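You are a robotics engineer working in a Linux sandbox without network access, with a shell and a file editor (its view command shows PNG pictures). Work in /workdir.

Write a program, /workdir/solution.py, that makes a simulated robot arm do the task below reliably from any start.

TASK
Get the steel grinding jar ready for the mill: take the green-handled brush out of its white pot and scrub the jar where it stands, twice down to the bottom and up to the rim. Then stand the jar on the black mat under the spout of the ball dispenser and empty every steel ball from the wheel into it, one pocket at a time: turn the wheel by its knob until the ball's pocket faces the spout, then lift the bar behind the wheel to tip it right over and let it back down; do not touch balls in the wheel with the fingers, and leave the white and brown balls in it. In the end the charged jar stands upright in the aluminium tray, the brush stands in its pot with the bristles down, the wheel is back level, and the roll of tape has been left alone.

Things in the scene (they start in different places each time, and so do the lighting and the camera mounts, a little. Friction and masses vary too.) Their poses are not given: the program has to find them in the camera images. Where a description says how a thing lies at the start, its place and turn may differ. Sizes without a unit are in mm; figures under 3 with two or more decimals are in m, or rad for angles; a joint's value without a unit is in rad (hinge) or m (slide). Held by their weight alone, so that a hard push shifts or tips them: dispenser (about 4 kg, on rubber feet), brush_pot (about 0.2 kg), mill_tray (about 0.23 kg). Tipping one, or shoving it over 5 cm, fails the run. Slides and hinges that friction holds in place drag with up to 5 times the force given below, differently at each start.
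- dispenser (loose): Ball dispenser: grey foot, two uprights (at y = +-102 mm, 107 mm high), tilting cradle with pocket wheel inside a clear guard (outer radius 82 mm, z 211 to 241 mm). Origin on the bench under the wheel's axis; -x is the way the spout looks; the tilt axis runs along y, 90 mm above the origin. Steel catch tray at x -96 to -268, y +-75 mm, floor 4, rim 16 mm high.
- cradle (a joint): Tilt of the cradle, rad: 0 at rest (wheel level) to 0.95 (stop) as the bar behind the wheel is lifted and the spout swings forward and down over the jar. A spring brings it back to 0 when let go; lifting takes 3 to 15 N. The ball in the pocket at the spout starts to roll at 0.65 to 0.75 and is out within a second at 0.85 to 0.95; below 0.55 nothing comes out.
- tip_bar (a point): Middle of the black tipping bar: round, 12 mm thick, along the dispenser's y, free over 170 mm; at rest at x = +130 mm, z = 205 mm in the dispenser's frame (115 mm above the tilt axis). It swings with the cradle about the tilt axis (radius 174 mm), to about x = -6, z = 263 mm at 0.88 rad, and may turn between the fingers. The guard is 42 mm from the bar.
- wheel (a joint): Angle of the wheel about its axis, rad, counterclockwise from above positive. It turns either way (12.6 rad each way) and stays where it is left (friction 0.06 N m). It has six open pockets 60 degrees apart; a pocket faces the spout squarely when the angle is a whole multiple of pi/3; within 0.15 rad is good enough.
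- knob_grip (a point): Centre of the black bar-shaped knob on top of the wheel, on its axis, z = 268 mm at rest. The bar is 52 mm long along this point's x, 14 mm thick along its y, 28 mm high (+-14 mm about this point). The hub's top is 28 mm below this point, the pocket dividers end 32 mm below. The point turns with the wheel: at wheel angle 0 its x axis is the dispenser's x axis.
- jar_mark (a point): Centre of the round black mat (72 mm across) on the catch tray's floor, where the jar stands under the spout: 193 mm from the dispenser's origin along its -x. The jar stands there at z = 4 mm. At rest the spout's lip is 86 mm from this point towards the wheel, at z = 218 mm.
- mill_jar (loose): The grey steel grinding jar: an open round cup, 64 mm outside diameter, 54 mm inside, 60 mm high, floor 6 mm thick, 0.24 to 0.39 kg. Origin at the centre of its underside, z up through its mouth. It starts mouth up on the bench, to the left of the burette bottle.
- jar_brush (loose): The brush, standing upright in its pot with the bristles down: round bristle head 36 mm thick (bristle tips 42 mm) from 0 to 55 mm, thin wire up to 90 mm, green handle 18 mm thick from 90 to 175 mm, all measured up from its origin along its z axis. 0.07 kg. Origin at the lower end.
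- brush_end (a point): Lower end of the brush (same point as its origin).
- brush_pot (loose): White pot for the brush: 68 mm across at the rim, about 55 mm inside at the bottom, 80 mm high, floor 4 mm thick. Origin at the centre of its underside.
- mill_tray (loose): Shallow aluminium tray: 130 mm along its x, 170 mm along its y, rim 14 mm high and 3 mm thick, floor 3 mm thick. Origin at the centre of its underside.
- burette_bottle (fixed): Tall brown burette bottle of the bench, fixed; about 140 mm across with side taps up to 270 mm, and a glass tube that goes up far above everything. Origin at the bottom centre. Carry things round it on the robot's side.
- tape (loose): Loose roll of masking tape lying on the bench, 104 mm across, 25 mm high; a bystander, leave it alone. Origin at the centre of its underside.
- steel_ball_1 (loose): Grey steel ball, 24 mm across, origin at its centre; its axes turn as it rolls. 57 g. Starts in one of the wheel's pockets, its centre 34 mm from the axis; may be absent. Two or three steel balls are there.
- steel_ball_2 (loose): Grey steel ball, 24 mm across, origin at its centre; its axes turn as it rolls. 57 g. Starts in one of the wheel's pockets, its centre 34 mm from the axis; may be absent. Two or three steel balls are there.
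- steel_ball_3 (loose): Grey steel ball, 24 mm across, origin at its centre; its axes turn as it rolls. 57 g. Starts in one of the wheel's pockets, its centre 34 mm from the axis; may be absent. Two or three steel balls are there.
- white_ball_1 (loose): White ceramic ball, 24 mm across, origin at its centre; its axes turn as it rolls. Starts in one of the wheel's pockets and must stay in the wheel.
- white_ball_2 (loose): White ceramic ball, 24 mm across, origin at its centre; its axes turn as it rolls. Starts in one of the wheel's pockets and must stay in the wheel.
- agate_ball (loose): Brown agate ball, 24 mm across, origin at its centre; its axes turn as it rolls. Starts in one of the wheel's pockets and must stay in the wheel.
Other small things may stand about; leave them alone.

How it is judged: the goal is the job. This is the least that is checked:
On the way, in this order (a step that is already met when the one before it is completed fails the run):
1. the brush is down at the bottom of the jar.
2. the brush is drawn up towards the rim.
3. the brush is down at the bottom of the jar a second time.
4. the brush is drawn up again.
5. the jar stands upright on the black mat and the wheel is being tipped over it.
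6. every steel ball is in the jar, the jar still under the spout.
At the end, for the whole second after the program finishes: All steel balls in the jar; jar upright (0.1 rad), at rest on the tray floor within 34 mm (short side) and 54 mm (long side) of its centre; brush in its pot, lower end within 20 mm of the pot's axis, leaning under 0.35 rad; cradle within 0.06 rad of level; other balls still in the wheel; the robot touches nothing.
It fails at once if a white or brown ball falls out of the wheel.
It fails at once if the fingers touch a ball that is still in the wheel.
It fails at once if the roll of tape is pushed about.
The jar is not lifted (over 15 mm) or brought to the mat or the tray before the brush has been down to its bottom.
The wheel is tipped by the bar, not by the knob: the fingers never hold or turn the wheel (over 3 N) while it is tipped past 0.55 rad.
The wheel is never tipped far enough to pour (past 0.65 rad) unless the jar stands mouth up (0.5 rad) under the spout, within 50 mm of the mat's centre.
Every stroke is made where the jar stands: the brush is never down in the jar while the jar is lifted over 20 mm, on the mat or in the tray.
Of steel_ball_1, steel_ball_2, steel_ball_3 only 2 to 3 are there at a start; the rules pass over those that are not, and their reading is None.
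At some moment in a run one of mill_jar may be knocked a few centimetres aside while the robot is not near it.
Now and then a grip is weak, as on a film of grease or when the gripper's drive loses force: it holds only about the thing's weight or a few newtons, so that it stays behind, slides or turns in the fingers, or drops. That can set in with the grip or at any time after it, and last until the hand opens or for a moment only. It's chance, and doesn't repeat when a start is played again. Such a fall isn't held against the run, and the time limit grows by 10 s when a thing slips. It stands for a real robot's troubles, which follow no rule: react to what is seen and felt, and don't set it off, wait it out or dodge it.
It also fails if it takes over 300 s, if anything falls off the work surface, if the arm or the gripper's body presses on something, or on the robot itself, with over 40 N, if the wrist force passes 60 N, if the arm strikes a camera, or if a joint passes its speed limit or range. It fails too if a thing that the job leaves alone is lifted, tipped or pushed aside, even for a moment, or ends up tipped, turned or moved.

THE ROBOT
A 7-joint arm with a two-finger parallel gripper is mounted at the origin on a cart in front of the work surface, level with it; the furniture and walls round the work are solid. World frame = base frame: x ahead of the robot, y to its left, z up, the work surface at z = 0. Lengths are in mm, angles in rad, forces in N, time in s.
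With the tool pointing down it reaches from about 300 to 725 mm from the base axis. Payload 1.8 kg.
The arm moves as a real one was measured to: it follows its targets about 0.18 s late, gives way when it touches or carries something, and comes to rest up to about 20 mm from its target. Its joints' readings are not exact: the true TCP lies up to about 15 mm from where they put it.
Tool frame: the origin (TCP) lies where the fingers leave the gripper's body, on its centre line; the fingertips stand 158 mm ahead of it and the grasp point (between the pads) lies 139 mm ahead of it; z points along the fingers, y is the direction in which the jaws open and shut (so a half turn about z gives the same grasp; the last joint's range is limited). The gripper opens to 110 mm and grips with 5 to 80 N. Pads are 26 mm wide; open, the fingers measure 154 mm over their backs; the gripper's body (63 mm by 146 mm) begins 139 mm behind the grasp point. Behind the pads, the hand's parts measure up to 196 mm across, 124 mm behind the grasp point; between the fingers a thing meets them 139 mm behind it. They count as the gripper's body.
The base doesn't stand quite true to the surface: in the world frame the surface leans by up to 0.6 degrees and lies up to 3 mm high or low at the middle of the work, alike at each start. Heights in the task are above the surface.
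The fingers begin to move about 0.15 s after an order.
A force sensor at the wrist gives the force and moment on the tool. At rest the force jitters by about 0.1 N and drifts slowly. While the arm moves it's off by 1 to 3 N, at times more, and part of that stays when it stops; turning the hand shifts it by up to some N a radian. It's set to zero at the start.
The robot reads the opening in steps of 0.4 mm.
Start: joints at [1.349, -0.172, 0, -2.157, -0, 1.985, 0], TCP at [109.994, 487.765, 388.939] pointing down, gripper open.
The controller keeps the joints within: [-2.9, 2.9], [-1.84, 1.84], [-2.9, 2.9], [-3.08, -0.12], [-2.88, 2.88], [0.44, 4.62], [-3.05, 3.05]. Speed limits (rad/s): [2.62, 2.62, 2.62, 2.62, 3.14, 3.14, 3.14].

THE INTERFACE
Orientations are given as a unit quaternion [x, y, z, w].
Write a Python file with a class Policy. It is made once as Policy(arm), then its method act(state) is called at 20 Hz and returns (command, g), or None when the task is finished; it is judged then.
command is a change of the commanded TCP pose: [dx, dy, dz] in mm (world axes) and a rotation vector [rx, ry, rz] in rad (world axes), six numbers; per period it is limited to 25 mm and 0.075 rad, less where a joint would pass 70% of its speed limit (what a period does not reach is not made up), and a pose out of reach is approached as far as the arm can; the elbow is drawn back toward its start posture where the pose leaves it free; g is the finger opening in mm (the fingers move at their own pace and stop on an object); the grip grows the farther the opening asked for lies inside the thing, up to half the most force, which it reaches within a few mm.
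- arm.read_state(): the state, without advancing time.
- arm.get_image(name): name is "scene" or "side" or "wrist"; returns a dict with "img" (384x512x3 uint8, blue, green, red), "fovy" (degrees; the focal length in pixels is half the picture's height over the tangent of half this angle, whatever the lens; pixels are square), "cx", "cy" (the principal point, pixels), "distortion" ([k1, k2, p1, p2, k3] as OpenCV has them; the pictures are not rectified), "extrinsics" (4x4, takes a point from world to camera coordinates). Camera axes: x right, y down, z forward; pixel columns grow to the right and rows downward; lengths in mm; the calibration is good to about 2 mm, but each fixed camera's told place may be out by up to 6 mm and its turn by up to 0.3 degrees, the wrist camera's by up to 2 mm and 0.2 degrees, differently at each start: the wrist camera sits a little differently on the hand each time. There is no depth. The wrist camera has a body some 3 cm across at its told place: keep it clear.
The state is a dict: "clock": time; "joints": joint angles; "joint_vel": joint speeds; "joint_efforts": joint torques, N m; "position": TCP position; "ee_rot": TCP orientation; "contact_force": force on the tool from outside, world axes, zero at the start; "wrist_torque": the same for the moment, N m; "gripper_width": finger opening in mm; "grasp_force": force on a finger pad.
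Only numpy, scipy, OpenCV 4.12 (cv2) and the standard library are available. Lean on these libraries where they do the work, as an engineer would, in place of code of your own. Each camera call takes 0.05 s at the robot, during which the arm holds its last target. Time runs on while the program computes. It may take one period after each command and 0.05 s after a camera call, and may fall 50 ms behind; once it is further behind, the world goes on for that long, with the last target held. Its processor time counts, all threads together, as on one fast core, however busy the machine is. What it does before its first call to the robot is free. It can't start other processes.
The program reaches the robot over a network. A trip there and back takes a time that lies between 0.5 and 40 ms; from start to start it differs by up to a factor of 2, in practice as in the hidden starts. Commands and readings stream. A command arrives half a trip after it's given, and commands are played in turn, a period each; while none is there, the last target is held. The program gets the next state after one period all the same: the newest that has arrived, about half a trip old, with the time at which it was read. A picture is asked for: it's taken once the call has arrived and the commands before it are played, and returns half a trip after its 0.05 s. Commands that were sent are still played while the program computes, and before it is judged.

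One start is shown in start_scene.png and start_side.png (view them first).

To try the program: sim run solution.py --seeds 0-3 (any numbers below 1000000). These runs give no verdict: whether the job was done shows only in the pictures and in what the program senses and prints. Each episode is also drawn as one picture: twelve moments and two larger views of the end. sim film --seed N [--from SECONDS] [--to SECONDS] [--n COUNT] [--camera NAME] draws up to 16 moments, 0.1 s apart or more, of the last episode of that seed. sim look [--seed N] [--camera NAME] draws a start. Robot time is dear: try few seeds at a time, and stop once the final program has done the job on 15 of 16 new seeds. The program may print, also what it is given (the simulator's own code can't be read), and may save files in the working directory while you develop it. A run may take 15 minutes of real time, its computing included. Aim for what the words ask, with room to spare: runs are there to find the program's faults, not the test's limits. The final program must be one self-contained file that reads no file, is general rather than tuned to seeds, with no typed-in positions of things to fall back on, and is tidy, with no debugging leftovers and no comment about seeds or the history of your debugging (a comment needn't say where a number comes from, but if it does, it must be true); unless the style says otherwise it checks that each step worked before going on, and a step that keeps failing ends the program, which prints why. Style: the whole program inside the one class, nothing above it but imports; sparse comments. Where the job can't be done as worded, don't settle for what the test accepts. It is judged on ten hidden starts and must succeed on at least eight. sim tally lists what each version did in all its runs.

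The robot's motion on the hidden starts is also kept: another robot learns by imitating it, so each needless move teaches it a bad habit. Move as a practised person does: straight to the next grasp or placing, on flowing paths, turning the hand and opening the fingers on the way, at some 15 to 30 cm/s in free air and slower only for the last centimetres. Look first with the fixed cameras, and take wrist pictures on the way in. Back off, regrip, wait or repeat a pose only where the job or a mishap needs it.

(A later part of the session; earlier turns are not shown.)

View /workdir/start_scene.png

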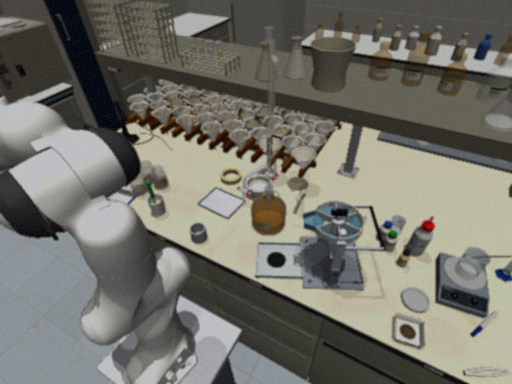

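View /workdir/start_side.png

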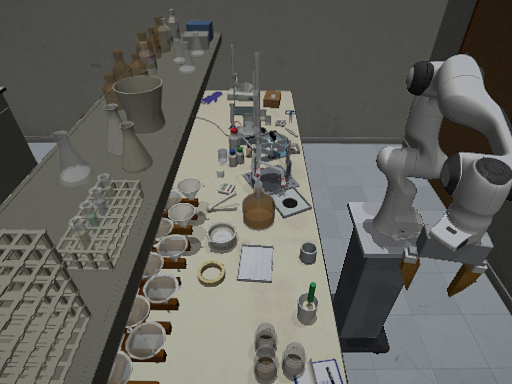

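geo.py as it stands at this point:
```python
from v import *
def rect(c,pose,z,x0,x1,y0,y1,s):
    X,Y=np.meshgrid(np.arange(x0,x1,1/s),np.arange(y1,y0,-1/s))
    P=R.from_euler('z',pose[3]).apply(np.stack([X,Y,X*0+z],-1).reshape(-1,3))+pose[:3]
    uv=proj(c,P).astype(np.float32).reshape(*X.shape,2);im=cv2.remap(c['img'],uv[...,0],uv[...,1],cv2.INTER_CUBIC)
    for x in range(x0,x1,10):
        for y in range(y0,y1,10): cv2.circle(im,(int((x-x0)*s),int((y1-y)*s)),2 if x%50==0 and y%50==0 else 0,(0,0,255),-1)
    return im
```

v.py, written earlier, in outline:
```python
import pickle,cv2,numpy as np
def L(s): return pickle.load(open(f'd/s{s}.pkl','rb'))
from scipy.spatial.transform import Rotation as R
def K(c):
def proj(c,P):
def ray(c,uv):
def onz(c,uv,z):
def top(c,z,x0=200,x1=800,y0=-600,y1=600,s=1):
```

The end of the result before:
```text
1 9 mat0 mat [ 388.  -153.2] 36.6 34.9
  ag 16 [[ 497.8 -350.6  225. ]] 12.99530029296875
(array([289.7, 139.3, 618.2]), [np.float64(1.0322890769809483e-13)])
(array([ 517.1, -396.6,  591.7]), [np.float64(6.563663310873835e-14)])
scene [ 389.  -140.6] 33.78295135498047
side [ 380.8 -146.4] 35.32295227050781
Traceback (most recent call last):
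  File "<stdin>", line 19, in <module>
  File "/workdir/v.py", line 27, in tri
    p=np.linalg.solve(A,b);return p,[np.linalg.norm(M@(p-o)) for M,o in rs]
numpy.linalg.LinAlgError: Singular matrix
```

```bash
cd /workdir; cat > ef.py <<'E'
from geo import *
from scipy.optimize import minimize
def edges(c,sig=1.0):
    g=cv2.GaussianBlur(np.log(c['img'].astype(np.float32)+15),(0,0),sig)
    gx,gy=cv2.Sobel(g,-1,1,0,scale=1/8),cv2.Sobel(g,-1,0,1,scale=1/8)
    xx,yy,xy=(gx*gx).mean(2),(gy*gy).mean(2),(gx*gy).mean(2);m=np.sqrt(xx+yy)+1e-6
    return np.dstack([xx-yy,2*xy])/(m*(m+.05/sig))[...,None]
def ring(r,z,n=48,x=0):
    a=np.arange(n)*2*np.pi/n;return np.c_[x+r*np.cos(a),r*np.sin(a),a*0+z,-np.sin(a),np.cos(a),a*0]
def line(a,b,n=10):
    a,b=np.array(a,float),np.array(b,float);return np.c_[np.linspace(a,b,n),np.tile((b-a)/np.linalg.norm(b-a),(n,1))]
def score(c,E,M,p):
    r=R.from_euler('z',p[3]);P=r.apply(M[:,:3])+p[:3];uv=proj(c,P);t=proj(c,P+r.apply(M[:,3:]))-uv
    t=t[:,0]+1j*t[:,1];t=(t/abs(t))**2
    from scipy.ndimage import map_coordinates as mc
    return -(mc(E[...,0],uv.T[::-1],order=1)*t.real+mc(E[...,1],uv.T[::-1],order=1)*t.imag).mean()
def fit(cs,M,p,free,span=12):
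    p=np.array(p,float);Es=[edges(c) for c in cs]
    g=[p+[dx,dy,0,0] for dx in np.arange(-span,span+1,1.5) for dy in np.arange(-span,span+1,1.5)]
    f=lambda q:-sum(score(c,E,M,q) for c,E in zip(cs,Es))/len(cs)
    p=min(g,key=f);S=np.diag([1,1,3,.02])[free]
    r=minimize(lambda x:f(p+x@S),np.zeros(len(S)),method='Nelder-Mead',options=dict(initial_simplex=np.vstack([np.zeros(len(S)),np.eye(len(S))]),xatol=.02))
    return p+r.x@S,-r.fun
E
python3 - <<'E'
from ef import *
np.set_printoptions(precision=2,suppress=True,linewidth=150)
for s,m,kn in ((1,(387,-150),(475,-320)),(20,(385,-160),(450,-335))):
  log,ims=pickle.load(open(f'd/a{s}.pkl','rb'))
  w=[x for x in ims if x[1]=='wrist']
  for n in ('scene','side'): print(n,fit([[x[3] for x in ims if x[1]==n][0]],ring(36,4),[*m,0,0],[0,1]))
  for k in range(9,16): print(k,w[k][0],fit([w[k][3]],ring(36,4),[*m,0,0],[0,1]),fit([w[k][3]],ring(36,4),[*m,0,0],[0,1,2]))
  print('all',fit([w[k][3] for k in (9,10,11)],ring(36,4),[*m,0,0],[0,1,2]))
  for k in range(13,19): print(k,w[k][0],fit([w[k][3]],ring(82,241),[*kn,0,0],[0,1],20),fit([w[k][3]],ring(82,241),[*kn,0,0],[0,1,2],20))
  p,sc=fit([w[k][3] for k in range(14,18)],ring(82,241),[*kn,0,0],[0,1,2],20);print(p,sc)
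  mm=fit([w[10][3]],ring(36,4),[*m,0,0],[0,1])[0];p[3]=np.arctan2(*(p-mm)[1::-1]);print(p,np.linalg.norm((p-mm)[:2]))
  if s==1: cv2.imwrite('t.png',np.vstack([np.hstack([rect(w[k][3],p,z,-120,150,-110,110,3.5) for k,z in r]) for r in (((16,241),(17,236)),((16,282),(17,205)))]))
E
```

View /workdir/t.png

```text
scene (array([ 387.39, -137.42,    0.  ,    0.  ]), np.float64(0.8215879758904366))
side (array([ 379.19, -145.43,    0.  ,    0.  ]), np.float64(0.8426116716597648))
9 mat0 (array([ 387.88, -153.01,    0.  ,    0.  ]), np.float64(0.8142313612948024)) (array([ 387.07, -150.21,    6.14,    0.  ]), np.float64(0.8405035136685685))
10 mat (array([ 385.93, -152.97,    0.  ,    0.  ]), np.float64(0.8158715375530301)) (array([ 385.71, -151.97,    4.15,    0.  ]), np.float64(0.8278806534705262))
11 up (array([ 383.87, -157.36,    0.  ,    0.  ]), np.float64(0.8039632496422708)) (array([ 383.8 , -156.95,    2.03,    0.  ]), np.float64(0.8046393517635667))
12 moving (array([ 382.06, -156.43,    0.  ,    0.  ]), np.float64(0.781014452312702)) (array([ 381.72, -156.61,   -2.33,    0.  ]), np.float64(0.7816602021481925))
13 moving (array([ 380.51, -156.08,    0.  ,    0.  ]), np.float64(0.8003984363403359)) (array([ 380.01, -155.72,   -3.41,    0.  ]), np.float64(0.8017422457608232))
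14 wheel (array([ 380.07, -156.24,    0.  ,    0.  ]), np.float64(0.6818143699202022)) (array([ 380.66, -156.59,    1.92,    0.  ]), np.float64(0.6824545169929596))
15 wheel2 (array([ 379.01, -153.87,    0.  ,    0.  ]), np.float64(0.5536215350973791)) (array([ 378.44, -153.41,   -1.94,    0.  ]), np.float64(0.554337685641666))
all (array([ 386.22, -152.97,    2.18,    0.  ]), np.float64(0.6532611394726281))
13 moving (array([ 479.68, -321.52,    0.  ,    0.  ]), np.float64(0.38246596667775984)) (array([ 479.33, -321.44,   -1.75,    0.  ]), np.float64(0.39069585757532743))
14 wheel (array([ 478.46, -320.1 ,    0.  ,    0.  ]), np.float64(0.4530143895686016)) (array([ 477.18, -318.92,   -4.46,    0.  ]), np.float64(0.4919664154935517))
15 wheel2 (array([ 478.24, -317.55,    0.  ,    0.  ]), np.float64(0.3936499053615588)) (array([ 477.8 , -317.23,   -2.09,    0.  ]), np.float64(0.4205197088736256))
16 wheel3 (array([ 477.75, -318.92,    0.  ,    0.  ]), np.float64(0.3723697330808761)) (array([ 477.92, -318.64,   -1.08,    0.  ]), np.float64(0.37741525734360576))
17 wheel4 (array([ 480.29, -318.39,    0.  ,    0.  ]), np.float64(0.35867885721255227)) (array([ 480.91, -318.31,   -1.98,    0.  ]), np.float64(0.3853961914929413))
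18 bar (array([ 478.42, -315.11,    0.  ,    0.  ]), np.float64(0.29610367383240654)) (array([ 478.05, -315.72,   -0.33,    0.  ]), np.float64(0.29779456777817703))
[ 478.62 -319.06   -0.77    0.  ] 0.3657209690615399
[ 478.62 -319.06   -0.77   -1.06] 190.2033956616273
scene (array([ 393.91, -158.42,    0.  ,    0.  ]), np.float64(0.87043018298011))
side (array([ 394.8 , -165.55,    0.  ,    0.  ]), np.float64(0.8807268902209473))
9 mat0 (array([ 395.21, -168.26,    0.  ,    0.  ]), np.float64(0.7929517679448989)) (array([ 394.2 , -165.25,    6.09,    0.  ]), np.float64(0.8209060609052713))
10 mat (array([ 393.  , -167.89,    0.  ,    0.  ]), np.float64(0.7994251197662531)) (array([ 392.61, -165.97,    5.93,    0.  ]), np.float64(0.8185073096837994))
11 up (array([ 391.36, -172.81,    0.  ,    0.  ]), np.float64(0.8320157574561567)) (array([ 391.12, -172.19,    3.17,    0.  ]), np.float64(0.8338018872575476))
12 moving (array([ 389.53, -172.4 ,    0.  ,    0.  ]), np.float64(0.8360151505305581)) (array([ 389.65, -172.3 ,    1.43,    0.  ]), np.float64(0.8362603099469735))
13 moving (array([ 387.75, -172.04,    0.  ,    0.  ]), np.float64(0.8358509496912099)) (array([ 387.39, -171.91,   -1.92,    0.  ]), np.float64(0.836209978022962))
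14 wheel (array([ 386.63, -171.57,    0.  ,    0.  ]), np.float64(0.7922913175708443)) (array([ 386.86, -171.71,    0.75,    0.  ]), np.float64(0.7923525004685995))
15 wheel2 (array([ 387.04, -169.7 ,    0.  ,    0.  ]), np.float64(0.7858118200255649)) (array([ 385.34, -168.42,   -5.37,    0.  ]), np.float64(0.7899820447281884))
all (array([ 393.43, -167.74,    2.74,    0.  ]), np.float64(0.6596000305349767))
13 moving (array([ 468.86, -347.65,    0.  ,    0.  ]), np.float64(0.36739268487332505)) (array([ 469.14, -347.22,    0.79,    0.  ]), np.float64(0.3682429430380579))
14 wheel (array([ 462.82, -344.78,    0.  ,    0.  ]), np.float64(0.3991793818522929)) (array([ 461.88, -345.66,   -2.33,    0.  ]), np.float64(0.420037101055377))
15 wheel2 (array([ 467.27, -343.73,    0.  ,    0.  ]), np.float64(0.3455702183140114)) (array([ 467.89, -344.14,    2.18,    0.  ]), np.float64(0.3648900384266449))
16 wheel3 (array([ 469.24, -342.37,    0.  ,    0.  ]), np.float64(0.4022071440897341)) (array([ 467.44, -340.78,   -1.02,    0.  ]), np.float64(0.42816973361623906))
17 wheel4 (array([ 471.18, -343.27,    0.  ,    0.  ]), np.float64(0.3865618957323982)) (array([ 470.72, -342.89,   -1.76,    0.  ]), np.float64(0.4107569965792324))
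18 bar (array([ 467.11, -338.1 ,    0.  ,    0.  ]), np.float64(0.3537700448827373)) (array([ 467.09, -338.04,   -0.58,    0.  ]), np.float64(0.35544032564806133))
[ 467.38 -341.37    0.86    0.  ] 0.3102720473224388
[ 467.38 -341.37    0.86   -1.17] 188.75825638273432
```

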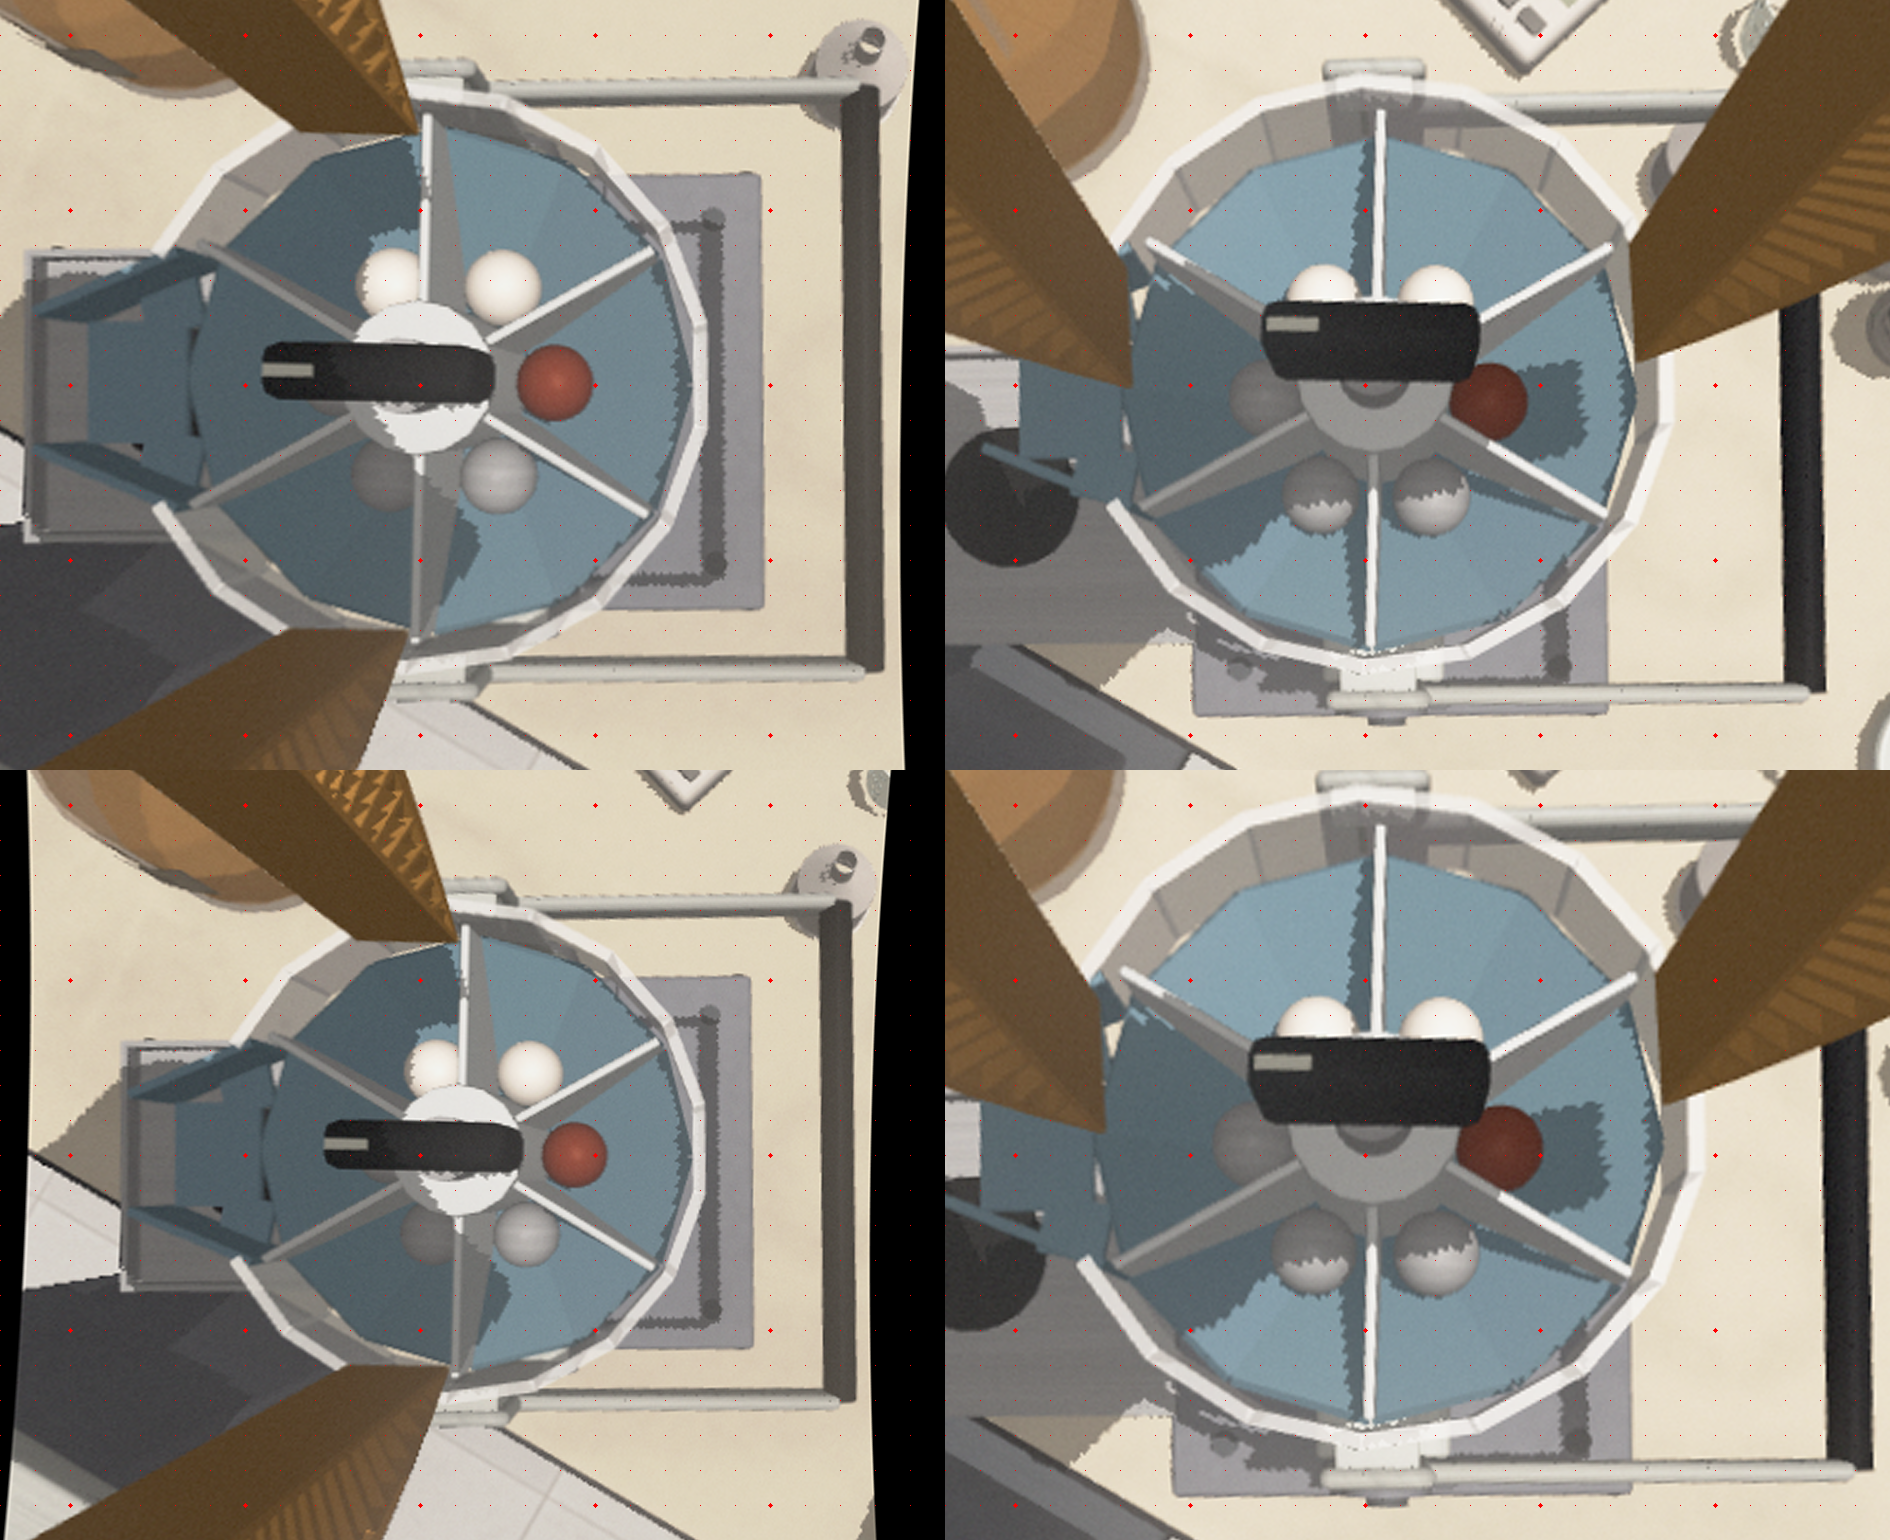

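```bash
cd /workdir; cat > core.py <<'E'
from collections import deque
from itertools import permutations, product
from types import SimpleNamespace

import cv2
import numpy as np
from scipy.optimize import least_squares, minimize
from scipy.spatial.transform import Rotation


class Policy:
    """Scrubs the jar, charges it with the steel balls and stands it in the tray.

    Hand poses are [x, y, z, yaw, lean about x, lean about y] of the grasp point, poses of things
    [x, y, z, yaw]. The steps are generators that yield once per control period.
    """

    DT = 0.05
    GRASP_DEPTH = 139.0
    FAST, SLOW, TURN = 240.0, 70.0, 1.2
    UP = np.array([0, 0, 1.0, 0, 0, 0])

    def __init__(self, arm):
        self.arm = arm
        self.state = arm.read_state()
        self.opening = 110.0
        self.goal = self.hand()
        self.window = np.hanning(11)[1:-1] / np.hanning(11).sum()
        self.trail = deque([self.goal] * len(self.window), len(self.window))
        self.played = deque([self.goal] * 7, 7)
        self.reference = self.sent = self.goal
        self.trim = np.zeros(6)
        self.servo = np.eye(6)
        self.forces = deque([np.zeros(3)] * 8, 8)
        self.steps = self.job()

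    def act(self, state):
        periods = round((state["clock"] - self.state["clock"]) / self.DT)
        self.played.extend([self.played[-1]] * max(periods - 1, 0) + [self.reference])
        self.state = state
        self.forces.append(np.array(state["contact_force"]))
        try:
            next(self.steps)
        except StopIteration:
            return None
        except RuntimeError as reason:
            print(f"Stopped at {state['clock']:.1f} s: {reason}")
            return None
        return self.follow(), self.opening

    # Motion

    @staticmethod
    def attitude(pose):
        return Rotation.from_rotvec([pose[4], pose[5], 0]) * Rotation.from_euler("xz", [np.pi, pose[3]])

    @staticmethod
    def wrap(angle, period=2 * np.pi):
        return (angle + period / 2) % period - period / 2

    @staticmethod
    def heading(angle):
        return np.array([np.cos(angle), np.sin(angle), 0])

    @staticmethod
    def pose(point, yaw):
        return np.r_[point[:3], yaw, 0, 0]

    def hand(self):
        turn = Rotation.from_quat(self.state["ee_rot"])
        axis = turn.apply([0, 0, 1])
        lean = Rotation.align_vectors(axis, [0, 0, -1])[0]
        x = (lean.inv() * turn).apply([1, 0, 0])
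        point = self.state["position"] + self.GRASP_DEPTH * axis
        rough = np.arctan2(point[1], point[0]) - self.state["joints"][6]
        return np.r_[point, rough + self.wrap(np.arctan2(x[1], x[0]) - rough), lean.as_rotvec()[:2]]

    def follow(self):
        """Smooths the goal into a reference and trims away the arm's sag and friction."""
        self.trail.append(self.goal)
        self.reference = self.window @ np.array(self.trail)
        error = self.servo @ (np.mean(list(self.played)[:5], axis=0) - self.hand())
        limit = np.array([35, 35, 35, 0.1, 0.1, 0.1])
        self.trim = np.clip(self.trim + 2.6 * self.DT * error, -limit, limit)
        target = self.reference + self.trim + 0.35 * error
        step = target - self.sent
        step /= max(1, np.linalg.norm(step[:3]) / 20, np.linalg.norm(step[3:]) / 0.072)
        old, new = self.attitude(self.sent), self.attitude(self.sent + step)
        self.sent = self.sent + step
        shift = step[:3] - self.GRASP_DEPTH * (new.apply([0, 0, 1]) - old.apply([0, 0, 1]))
        return np.r_[shift, (new * old.inv()).as_rotvec()]

    def move(self, target, speed=FAST, stop=None):
        """Leads the goal to target without coming to rest there; True if stop() cut it short."""
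        start, span = self.goal, target - self.goal
        duration = max(np.linalg.norm(span[:3]) / speed, np.linalg.norm(span[3:]) / self.TURN)
        count = max(1, round(duration / self.DT))
        for i in range(1, count + 1):
            if stop and stop():
                return True
            self.goal = start + span * i / count
            yield
        return False

    def wait(self, seconds, stop=None):
        end = self.state["clock"] + seconds
        while self.state["clock"] < end - 0.01:
            if stop and stop():
                return True
            yield
        return False

    def arrive(self, within, patience=1.5, turned=0.05):
        def there():
            error = self.hand() - self.goal
            return np.linalg.norm(error[:3]) < within and abs(error[3]) < turned
        return (yield from self.wait(patience, there))

    def halt(self):
        self.goal = self.hand() * [0, 0, 1, 0, 0, 0] + self.reference * [1, 1, 0, 1, 1, 1]
        self.trail.extend([self.goal] * len(self.window))

    # Vision

    def look(self, name):
        shot = self.arm.get_image(name)
        image, matrix = shot["img"], np.array(shot["extrinsics"])
        view = SimpleNamespace(
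            name=name, image=image, turn=matrix[:3, :3], eye=np.linalg.inv(matrix)[:3, 3], edges=None,
            focal=image.shape[0] / 2 / np.tan(np.radians(shot["fovy"]) / 2),
            centre=np.array([shot["cx"], shot["cy"]]), lens=np.array(shot["distortion"], float),
            clear=np.ones(image.shape[:2], np.uint8))
        if name == "wrist":
            fingers = cv2.inRange(cv2.cvtColor(image, cv2.COLOR_BGR2HSV), (10, 140, 20), (26, 255, 255))
            view.clear[cv2.dilate(fingers, np.ones((7, 7))) > 0] = 0
        return view

    @staticmethod
    def project(view, points):
        local = (points - view.eye) @ view.turn.T
        flat = local[..., :2] / np.maximum(local[..., 2:], 1)
        square = np.minimum(flat[..., :1] ** 2 + flat[..., 1:] ** 2, 1.5)
        return flat * (1 + square * (view.lens[0] + square * view.lens[1])) * view.focal + view.centre

    @staticmethod
    def ray(view, pixel):
        flat = cv2.undistortPoints(np.reshape((pixel - view.centre) / view.focal, (1, 1, 2)), np.eye(3), view.lens)
        direction = np.r_[flat.ravel(), 1] @ view.turn
        return direction / np.linalg.norm(direction)

    @staticmethod
    def sample(image, pixels):
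        return cv2.remap(image, np.float32(pixels), None, cv2.INTER_LINEAR)

    def cover(self, view, points):
        hull = cv2.convexHull(np.int32(self.project(view, points[:, :3])))
        cv2.fillConvexPoly(view.clear, hull, 0)

    @staticmethod
    def ring(radius, z, count=36, x=0, arc=(0, 2 * np.pi)):
        """Outline points as rows of [position, tangent]."""
        a = np.linspace(*arc, count, endpoint=False) + (arc[1] - arc[0]) / count / 2
        return np.c_[x + radius * np.cos(a), radius * np.sin(a), 0 * a + z, -np.sin(a), np.cos(a), 0 * a]

    @staticmethod
    def line(a, b, count=8):
        along = np.subtract(b, a)
        return np.c_[np.linspace(a, b, count + 2)[1:-1], np.tile(along / np.linalg.norm(along), (count, 1))]

    def box(self, x0, x1, y, z, count=8):
        corners = [(x0, -y, z), (x1, -y, z), (x1, y, z), (x0, y, z)]
        return np.vstack([self.line(corners[i - 1], corners[i], count) for i in range(4)])

    @staticmethod
    def placed(points, poses):
        x, y, z, yaw = np.atleast_2d(poses).T[:4, :, None]
        c, s = np.cos(yaw), np.sin(yaw)
        return np.stack([x + c * points[:, 0] - s * points[:, 1],
                         y + s * points[:, 0] + c * points[:, 1], z + points[:, 2]], -1)

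    def match(self, view, outline, poses):
        """How well the picture's edges run along the outline at each pose, at most 1."""
        if view.edges is None:
            light = cv2.GaussianBlur(cv2.log(np.float32(view.image) + 15), (0, 0), 0.8)
            gx, gy = cv2.Sobel(light, -1, 1, 0, scale=1 / 8), cv2.Sobel(light, -1, 0, 1, scale=1 / 8)
            xx, yy, xy = (cv2.transform(g, np.full((1, 3), 1 / 3)) for g in (gx * gx, gy * gy, gx * gy))
            size = np.sqrt(xx + yy) + 1e-6
            weight = view.clear / (size * (size + 0.04))
            view.edges = cv2.merge([(yy - xx) * weight, -2 * xy * weight])
        pixels = self.project(view, self.placed(outline, poses))
        along = self.project(view, self.placed(outline[:, :3] + outline[:, 3:], poses)) - pixels
        u, v = along[..., 0], along[..., 1]
        edges = self.sample(view.edges, pixels)
        return ((edges[..., 0] * (u * u - v * v) + edges[..., 1] * 2 * u * v) / (u * u + v * v + 1e-9)).mean(1)

    @staticmethod
    def grid(centre, reach, steps):
        axes = [c + s * np.arange(-(r // s), r // s + 1) for c, r, s in zip(centre, reach, steps)]
        return np.stack(np.meshgrid(*axes), -1).reshape(-1, len(axes))

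    def fit(self, view, outline, guess, reach, free):
        """Pose near guess where the outline matches best, and the match; free names the refined axes."""
        step = 1.4 * np.linalg.norm(guess[:3] - view.eye) / view.focal + 0.8
        poses = self.grid(guess, reach, [step, step, 5, 0.04])
        poses = poses[np.argsort(-self.match(view, outline[::3], poses))[:40]]
        best = poses[np.argmax(self.match(view, outline, poses))]
        axes = np.diag([1, 1, 3, 0.015])[["xyzr".index(name) for name in free]]
        simplex = np.vstack([np.zeros(len(axes)), np.eye(len(axes))])
        result = minimize(lambda x: -self.match(view, outline, best + x @ axes)[0], simplex[0], method="Nelder-Mead",
                          options={"initial_simplex": simplex, "xatol": 0.1, "fatol": 1e-3, "maxfev": 110})
        return best + result.x @ axes, -result.fun

    def vote(self, view, feature, points, poses):
        return self.sample(np.float32(feature), self.project(view, self.placed(points, poses))).mean(1)

    def bench(self, step):
        poses = self.grid([570, 0, 0, 0], [240, 640, 0, 0], [step, step, 1, 1])
        return poses[np.hypot(poses[:, 0], poses[:, 1]) < 820]

    def tones(self, view):
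        """Log brightness and log blueness of the picture, both against the bench top."""
        light = cv2.log(np.float32(cv2.blur(view.image, (3, 3))) + 5)
        tones = cv2.merge([light[..., 1], light[..., 0] - (light[..., 1] + light[..., 2]) / 2])
        seen = self.sample(tones, self.project(view, self.bench(25)[None, :, :3]))[0]
        seen = seen[seen[:, 0] > np.median(seen[:, 0])]
        return cv2.split(tones - np.median(seen, axis=0))

    def jar_outline(self, view, place):
        toward = np.arctan2(*(view.eye - place[:3])[1::-1])
        if view.name == "wrist":
            return np.vstack([self.ring(32, 60, 40), self.ring(27, 60, 40)])
        side = 32 * self.heading(toward + np.pi / 2)
        return np.vstack([self.ring(32, 60, 14, arc=(toward + np.pi / 2, toward + 1.5 * np.pi)),
                          self.ring(26, 60, 12, arc=(toward - 1.2, toward + 1.2)),
                          self.ring(32, 0, 14, arc=(toward - np.pi / 2, toward + np.pi / 2)),
                          self.line(side, side + [0, 0, 60], 6), self.line(-side, [0, 0, 60] - side, 6)])

    def spot_jar(self, views, places):
        """Where each fixed camera sees the jar, among the given places."""
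        body = np.vstack([self.ring(18, 15, 6), self.ring(18, 45, 6)])
        around = self.ring(62, 25, 12)
        votes = 0
        for view in views:
            bright, blue = self.tones(view)
            steel = np.clip(blue / 0.12, 0, 1) * np.clip(-bright / 0.4, 0.3, 1)
            votes = votes + self.vote(view, steel, body, places) - 0.6 * self.vote(view, steel, around, places)
        guess = places[np.argmax(votes)]
        return [self.fit(view, self.jar_outline(view, guess), guess, [20, 20, 0, 0], "xy") for view in views]

    def catch_outline(self):
        return np.vstack([self.ring(36, 4, 48), self.box(-75, 97, 75, 16)])

    def frame_outline(self):
        return np.vstack([self.ring(36, 4, 24, x=-193), self.box(-268, -96, 75, 16, 6),
                          self.ring(81, 241, 24, arc=(-2.6, 2.6)),
                          self.line((124, -80, 205), (124, 80, 205)), self.line((136, -80, 205), (136, 80, 205))])

    def survey(self):
        views = scene, side = self.look("scene"), self.look("side")
        places = self.bench(8)
        body = np.vstack([self.ring(45, 25, 8), self.ring(45, 100, 8)])
        amber = [cv2.inRange(cv2.cvtColor(v.image, cv2.COLOR_BGR2HSV), (8, 110, 50), (24, 255, 255)) for v in views]
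        votes = sum(self.vote(view, mask / 510, body, places) for view, mask in zip(views, amber))
        if votes.max() < 0.5:
            raise RuntimeError("the burette bottle is not to be seen")
        self.bottle = places[votes > 0.95 * votes.max()].mean(0)

        bright = self.tones(scene)[0]
        votes = self.vote(scene, bright, self.ring(50, 4, 12), places) \
            - self.vote(scene, bright, np.vstack([self.ring(24, 4, 8), self.ring(8, 4, 3)]), places)
        mat, quality = self.fit(scene, self.ring(36, 4), places[np.argmax(votes)], [12, 12, 0, 0], "xy")
        poses = np.array([np.r_[mat[:3] + 193 * self.heading(a), a] for a in np.arange(-np.pi, np.pi, 0.012)])
        outline = self.frame_outline()
        self.dispenser, match = self.fit(scene, outline, poses[np.argmax(self.match(scene, outline, poses))],
                                         [0, 0, 0, 0], "xyr")
        if quality < 0.4 or match < 0.25:
            raise RuntimeError("the dispenser is not to be seen")
        self.mat_in_scene = np.r_[mat[:3], self.dispenser[3]]
        self.mat = self.mat_in_scene.copy()

        left = places[places[:, 1] > self.bottle[1] + 60]
        self.brush = self.find_handle(views)
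        self.pot = np.r_[self.brush[0][:2], 0, 0]
        left = left[np.linalg.norm(left - self.pot, axis=1) > 65]
        sightings = self.spot_jar(views, left)
        self.jar = np.mean([place for place, _ in sightings], axis=0)

        floor = np.vstack([self.ring(50, 3, 12), self.ring(25, 3, 6)])
        votes = sum(self.vote(v, np.clip(self.tones(v)[1] / 0.08, 0, 1), floor, left) for v in views)
        guess = left[votes > 0.97 * votes.max()].mean(0)
        poses = self.grid(guess, [21, 21, 0, 1.6], [7, 7, 1, 0.07])
        outline = self.box(-65, 65, 85, 14)
        guess = poses[np.argmax(self.match(side, outline, poses) + self.match(scene, outline, poses))]
        trays = [self.fit(view, outline, guess, [12, 12, 0, 0.05], "xyr") for view in views]
        self.tray = np.mean([place for place, _ in trays], axis=0)
        self.dbg = (quality, match, sightings, trays)

    @staticmethod
    def green(view):
        mask = cv2.inRange(cv2.cvtColor(view.image, cv2.COLOR_BGR2HSV), (50, 85, 22), (85, 255, 255))
        outlines = cv2.findContours(mask, cv2.RETR_EXTERNAL, cv2.CHAIN_APPROX_NONE)[0]
        return [blob[:, 0].astype(float) for blob in outlines if cv2.contourArea(blob) > 15]

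    def find_handle(self, views):
        """The brush as (lower end, axis), from the green blobs on which two cameras agree."""
        pairs = []
        for blobs in product(*map(self.green, views)):
            across = [np.eye(3) - np.outer(*[self.ray(v, b.mean(0))] * 2) for v, b in zip(views, blobs)]
            point = np.linalg.solve(sum(across), sum(a @ v.eye for a, v in zip(across, views)))
            miss = np.linalg.norm(across[0] @ (point - views[0].eye))
            if miss < 15 and -15 < point[2] < 190 and point[1] > self.bottle[1] - 150 and np.hypot(*point[:2]) < 780:
                pairs.append((sum(map(len, blobs)), point))
        if not pairs:
            raise RuntimeError("the brush is not to be seen")
        point = max(pairs, key=lambda pair: pair[0])[1]
        return point - [0, 0, 132], np.array([0, 0, 1.0])
E
cat > off.py <<'E'
from v import *
import time
np.set_printoptions(precision=2,suppress=True,linewidth=170)
class Arm:
    def __init__(s,st,ims): s.st,s.ims=st,ims
    def read_state(s): return s.st
    def get_image(s,n): return s.ims[n]
def mk(P,st,ims):
    if not hasattr(P,'job'): P.job=lambda s:None
    return P(Arm(st,ims))
def draw(p,view,im,outline,pose,k=1,col=(0,0,255),o=(0,0)):
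    for u in p.project(view,p.placed(outline,pose))[0]: cv2.circle(im,tuple(np.int32((u-o+.5)*k)),1,col,-1)
E
cat > t_survey.py <<'E'
from off import *
import sys,importlib
Policy=importlib.import_module(sys.argv[1]).Policy
o=[]
for s in range(24):
    p=mk(Policy,*L(s));t=time.process_time()
    try:p.survey()
    except RuntimeError as e: print(s,e);continue
    q,m,si,tr=p.dbg
    print(s,'%.2f'%(time.process_time()-t),p.bottle[:2],p.dispenser,p.mat[:2],'%.2f %.2f'%(q,m),'br',p.brush[0],'jar',p.jar[:2],(si[0][0]-si[1][0])[:2],np.array([si[0][1],si[1][1]]),'tray',p.tray,(tr[0][0]-tr[1][0])[:2],np.array([tr[0][1],tr[1][1]]))
    v=p.look('scene');im=cv2.resize(v.image[150:310,120:420],None,fx=1.6,fy=1.6,interpolation=cv2.INTER_CUBIC)
    for ol,po in ((p.frame_outline(),p.dispenser),(p.jar_outline(v,p.jar),si[0][0]),(p.box(-65,65,85,14),tr[0][0])): draw(p,v,im,ol,po,1.6,o=(120,150))
    o.append(im)
while len(o)%4:o.append(o[0]*0)
cv2.imwrite('t.png',np.vstack([np.hstack(o[i:i+4]) for i in range(0,len(o),4)]))
E
python3 t_survey.py core
```

View /workdir/t.png

```text
0 0.12 [554. -28.] [ 442.8  -414.05    0.     -1.54] [ 437.66 -220.3 ] 0.87 0.69 br [361.92 302.96   4.6 ] jar [419.21 222.87] [ -2.63 -16.33] [0.65 0.71] tray [533.43 389.72   0.     0.04] [-0.74 -5.26] [0.56 0.47]
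1 0.11 [570.   -19.43] [ 480.39 -306.18    0.     -1.07] [ 387.57 -137.13] 0.85 0.71 br [433.66 440.3    6.  ] jar [400.72 209.63] [8.12 7.69] [0.66 0.71] tray [624.28 356.7    0.     0.03] [8.87 4.44] [0.63 0.61]
2 0.11 [588.  -4.] [ 461.78 -334.53    0.     -1.26] [ 405.82 -150.53] 0.90 0.74 br [418.78 333.17   2.07] jar [430.83  86.75] [-11.43 -12.15] [0.65 0.61] tray [583.98 347.28   0.     0.14] [-0.69 -9.82] [0.71 0.32]
3 0.10 [570. -20.] [ 458.62 -343.24    0.     -1.14] [ 379.36 -167.65] 0.89 0.73 br [371.64 373.52   4.28] jar [505.18 174.78] [1.64 0.09] [0.72 0.75] tray [610.55 350.61   0.     0.06] [-1.96 -6.66] [0.67 0.57]
4 0.11 [571.33 -38.67] [ 471.42 -394.97    0.     -1.48] [ 454.65 -202.2 ] 0.87 0.72 br [406.13 423.14   5.33] jar [436.87 166.44] [-4.17 -2.42] [0.71 0.72] tray [608.46 363.78   0.    -0.04] [2.71 1.49] [0.67 0.57]
5 0.11 [562. -24.] [ 496.57 -314.31    0.     -1.21] [ 428.98 -133.18] 0.90 0.75 br [400.12 378.42   5.62] jar [394.75 183.15] [ 1.56 -1.23] [0.74 0.81] tray [577.   345.98   0.    -0.07] [-1.41  2.04] [0.69 0.65]
6 0.11 [574. -14.] [ 485.78 -335.94    0.     -1.19] [ 414.81 -155.03] 0.88 0.70 br [416.47 378.78   7.04] jar [404.23 159.59] [ 4.41 -3.55] [0.7  0.71] tray [605.11 393.76   0.     0.16] [-1.23 -5.18] [0.65 0.56]
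7 0.11 [586.  -4.] [ 480.05 -308.84    0.     -1.23] [ 417.13 -127.87] 0.88 0.74 br [402.77 356.68   6.28] jar [406.15 180.04] [-3.47 -4.76] [0.75 0.75] tray [627.46 347.38   0.    -0.01] [-6.24 -8.65] [0.69 0.7 ]
8 0.11 [571.33 -33.33] [ 477.8  -305.3     0.     -1.09] [ 389.6  -135.05] 0.88 0.72 br [389.27 303.04  12.05] jar [442.84 156.26] [12.71 14.3 ] [0.69 0.69] tray [611.42 281.71   0.     0.21] [-4.9   8.22] [0.63 0.59]
9 0.11 [576.22 -32.  ] [ 496.05 -336.82    0.     -1.1 ] [ 408.63 -164.55] 0.90 0.70 br [376.16 317.22   1.93] jar [487.24  87.99] [ -1.66 -11.4 ] [0.74 0.68] tray [609.45 311.62   0.     0.11] [-4.97 -8.02] [0.67 0.57]
10 the burette bottle is not to be seen
11 0.10 [590.8 -17.6] [ 450.85 -332.69    0.     -1.28] [ 397.91 -147.17] 0.90 0.73 br [400.35 391.56   1.64] jar [436.26  86.46] [-22.73  -6.8 ] [0.62 0.46] tray [564.89 212.26   0.    -0.12] [-6.7  3.8] [0.72 0.43]
12 the brush is not to be seen
13 0.12 [568.22 -21.33] [ 497.09 -311.6     0.     -1.21] [ 430.98 -129.77] 0.90 0.70 br [391.4  314.44   8.22] jar [409.91 133.3 ] [-0.05  0.56] [0.7  0.72] tray [585.65 385.38   0.    -0.01] [2.87 2.62] [0.65 0.6 ]
14 0.12 [573.56 -16.89] [ 496.4  -331.17    0.     -1.08] [ 405.39 -161.04] 0.86 0.65 br [454.28 387.61   9.06] jar [446.95  27.5 ] [-3.22  1.22] [0.61 0.66] tray [572.07 291.52   0.    -0.13] [1.07 8.24] [0.58 0.57]
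15 0.11 [564.18 -31.27] [ 511.25 -315.76    0.     -1.18] [ 439.15 -137.  ] 0.90 0.74 br [361.71 350.35   2.97] jar [473.97 169.33] [  5.02 -13.04] [0.7  0.77] tray [634.38 310.04   0.    -0.03] [ 2.65 -2.81] [0.67 0.59]
16 0.12 [582.   -17.33] [ 482.13 -330.89    0.     -1.21] [ 414.52 -150.14] 0.90 0.75 br [397.01 340.07   9.26] jar [441.76 181.94] [ 1.13 12.08] [0.75 0.75] tray [611.02 315.33   0.    -0.17] [ 8.37 -3.49] [0.71 0.7 ]
17 0.11 [570.   -26.18] [ 498.66 -343.44    0.     -1.19] [ 427.62 -162.93] 0.89 0.69 br [422.45 341.56  11.42] jar [379.32 216.99] [4.66 8.26] [0.72 0.58] tray [587.61 179.82   0.    -0.14] [1.66 0.3 ] [0.61 0.62]
18 0.12 [575.33 -30.  ] [ 491.29 -342.87    0.     -1.27] [ 434.43 -158.96] 0.87 0.68 br [419.2  276.36   1.59] jar [480.1  120.14] [ -1.16 -19.15] [0.67 0.7 ] tray [572.31 306.27   0.    -0.13] [ 4.7  -6.64] [0.57 0.56]
19 0.12 [587.33  -5.33] [ 473.91 -350.28    0.     -1.32] [ 425.53 -164.2 ] 0.89 0.69 br [388.95 348.9   -0.43] jar [423.37 242.51] [-16.21  -4.25] [0.7  0.76] tray [614.06 313.96   0.     0.13] [-13.2   -1.33] [0.62 0.5 ]
20 0.12 [579.14 -21.71] [ 470.35 -335.97    0.     -1.14] [ 393.78 -158.23] 0.90 0.63 br [401.97 328.1    5.55] jar [462.47  80.86] [-6.75 -6.02] [0.52 0.63] tray [577.73 333.92   0.     0.12] [ -0.43 -12.75] [0.33 0.75]
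21 0.12 [566.57 -26.29] [ 501.96 -322.43    0.     -1.25] [ 441.02 -136.6 ] 0.87 0.69 br [375.96 315.17  10.72] jar [421.2  193.61] [ 6.51 -5.46] [0.63 0.75] tray [555.78 267.06   0.     0.18] [-6.25  4.47] [0.59 0.64]
22 0.12 [570. -42.] [ 459.43 -345.93    0.     -1.14] [ 381.84 -170.65] 0.87 0.67 br [381.36 460.46  13.65] jar [414.64 127.38] [-12.04 -12.9 ] [0.65 0.7 ] tray [553.67 190.92   0.     0.18] [  0.98 -11.26] [0.63 0.64]
23 0.12 [580.18 -31.27] [ 485.41 -324.63    0.     -1.26] [ 428.75 -138.57] 0.88 0.71 br [388.88 448.38   7.79] jar [439.23 213.52] [1.62 4.31] [0.64 0.67] tray [605.56 365.11   0.    -0.02] [-5.92 11.86] [0.64 0.58]
```

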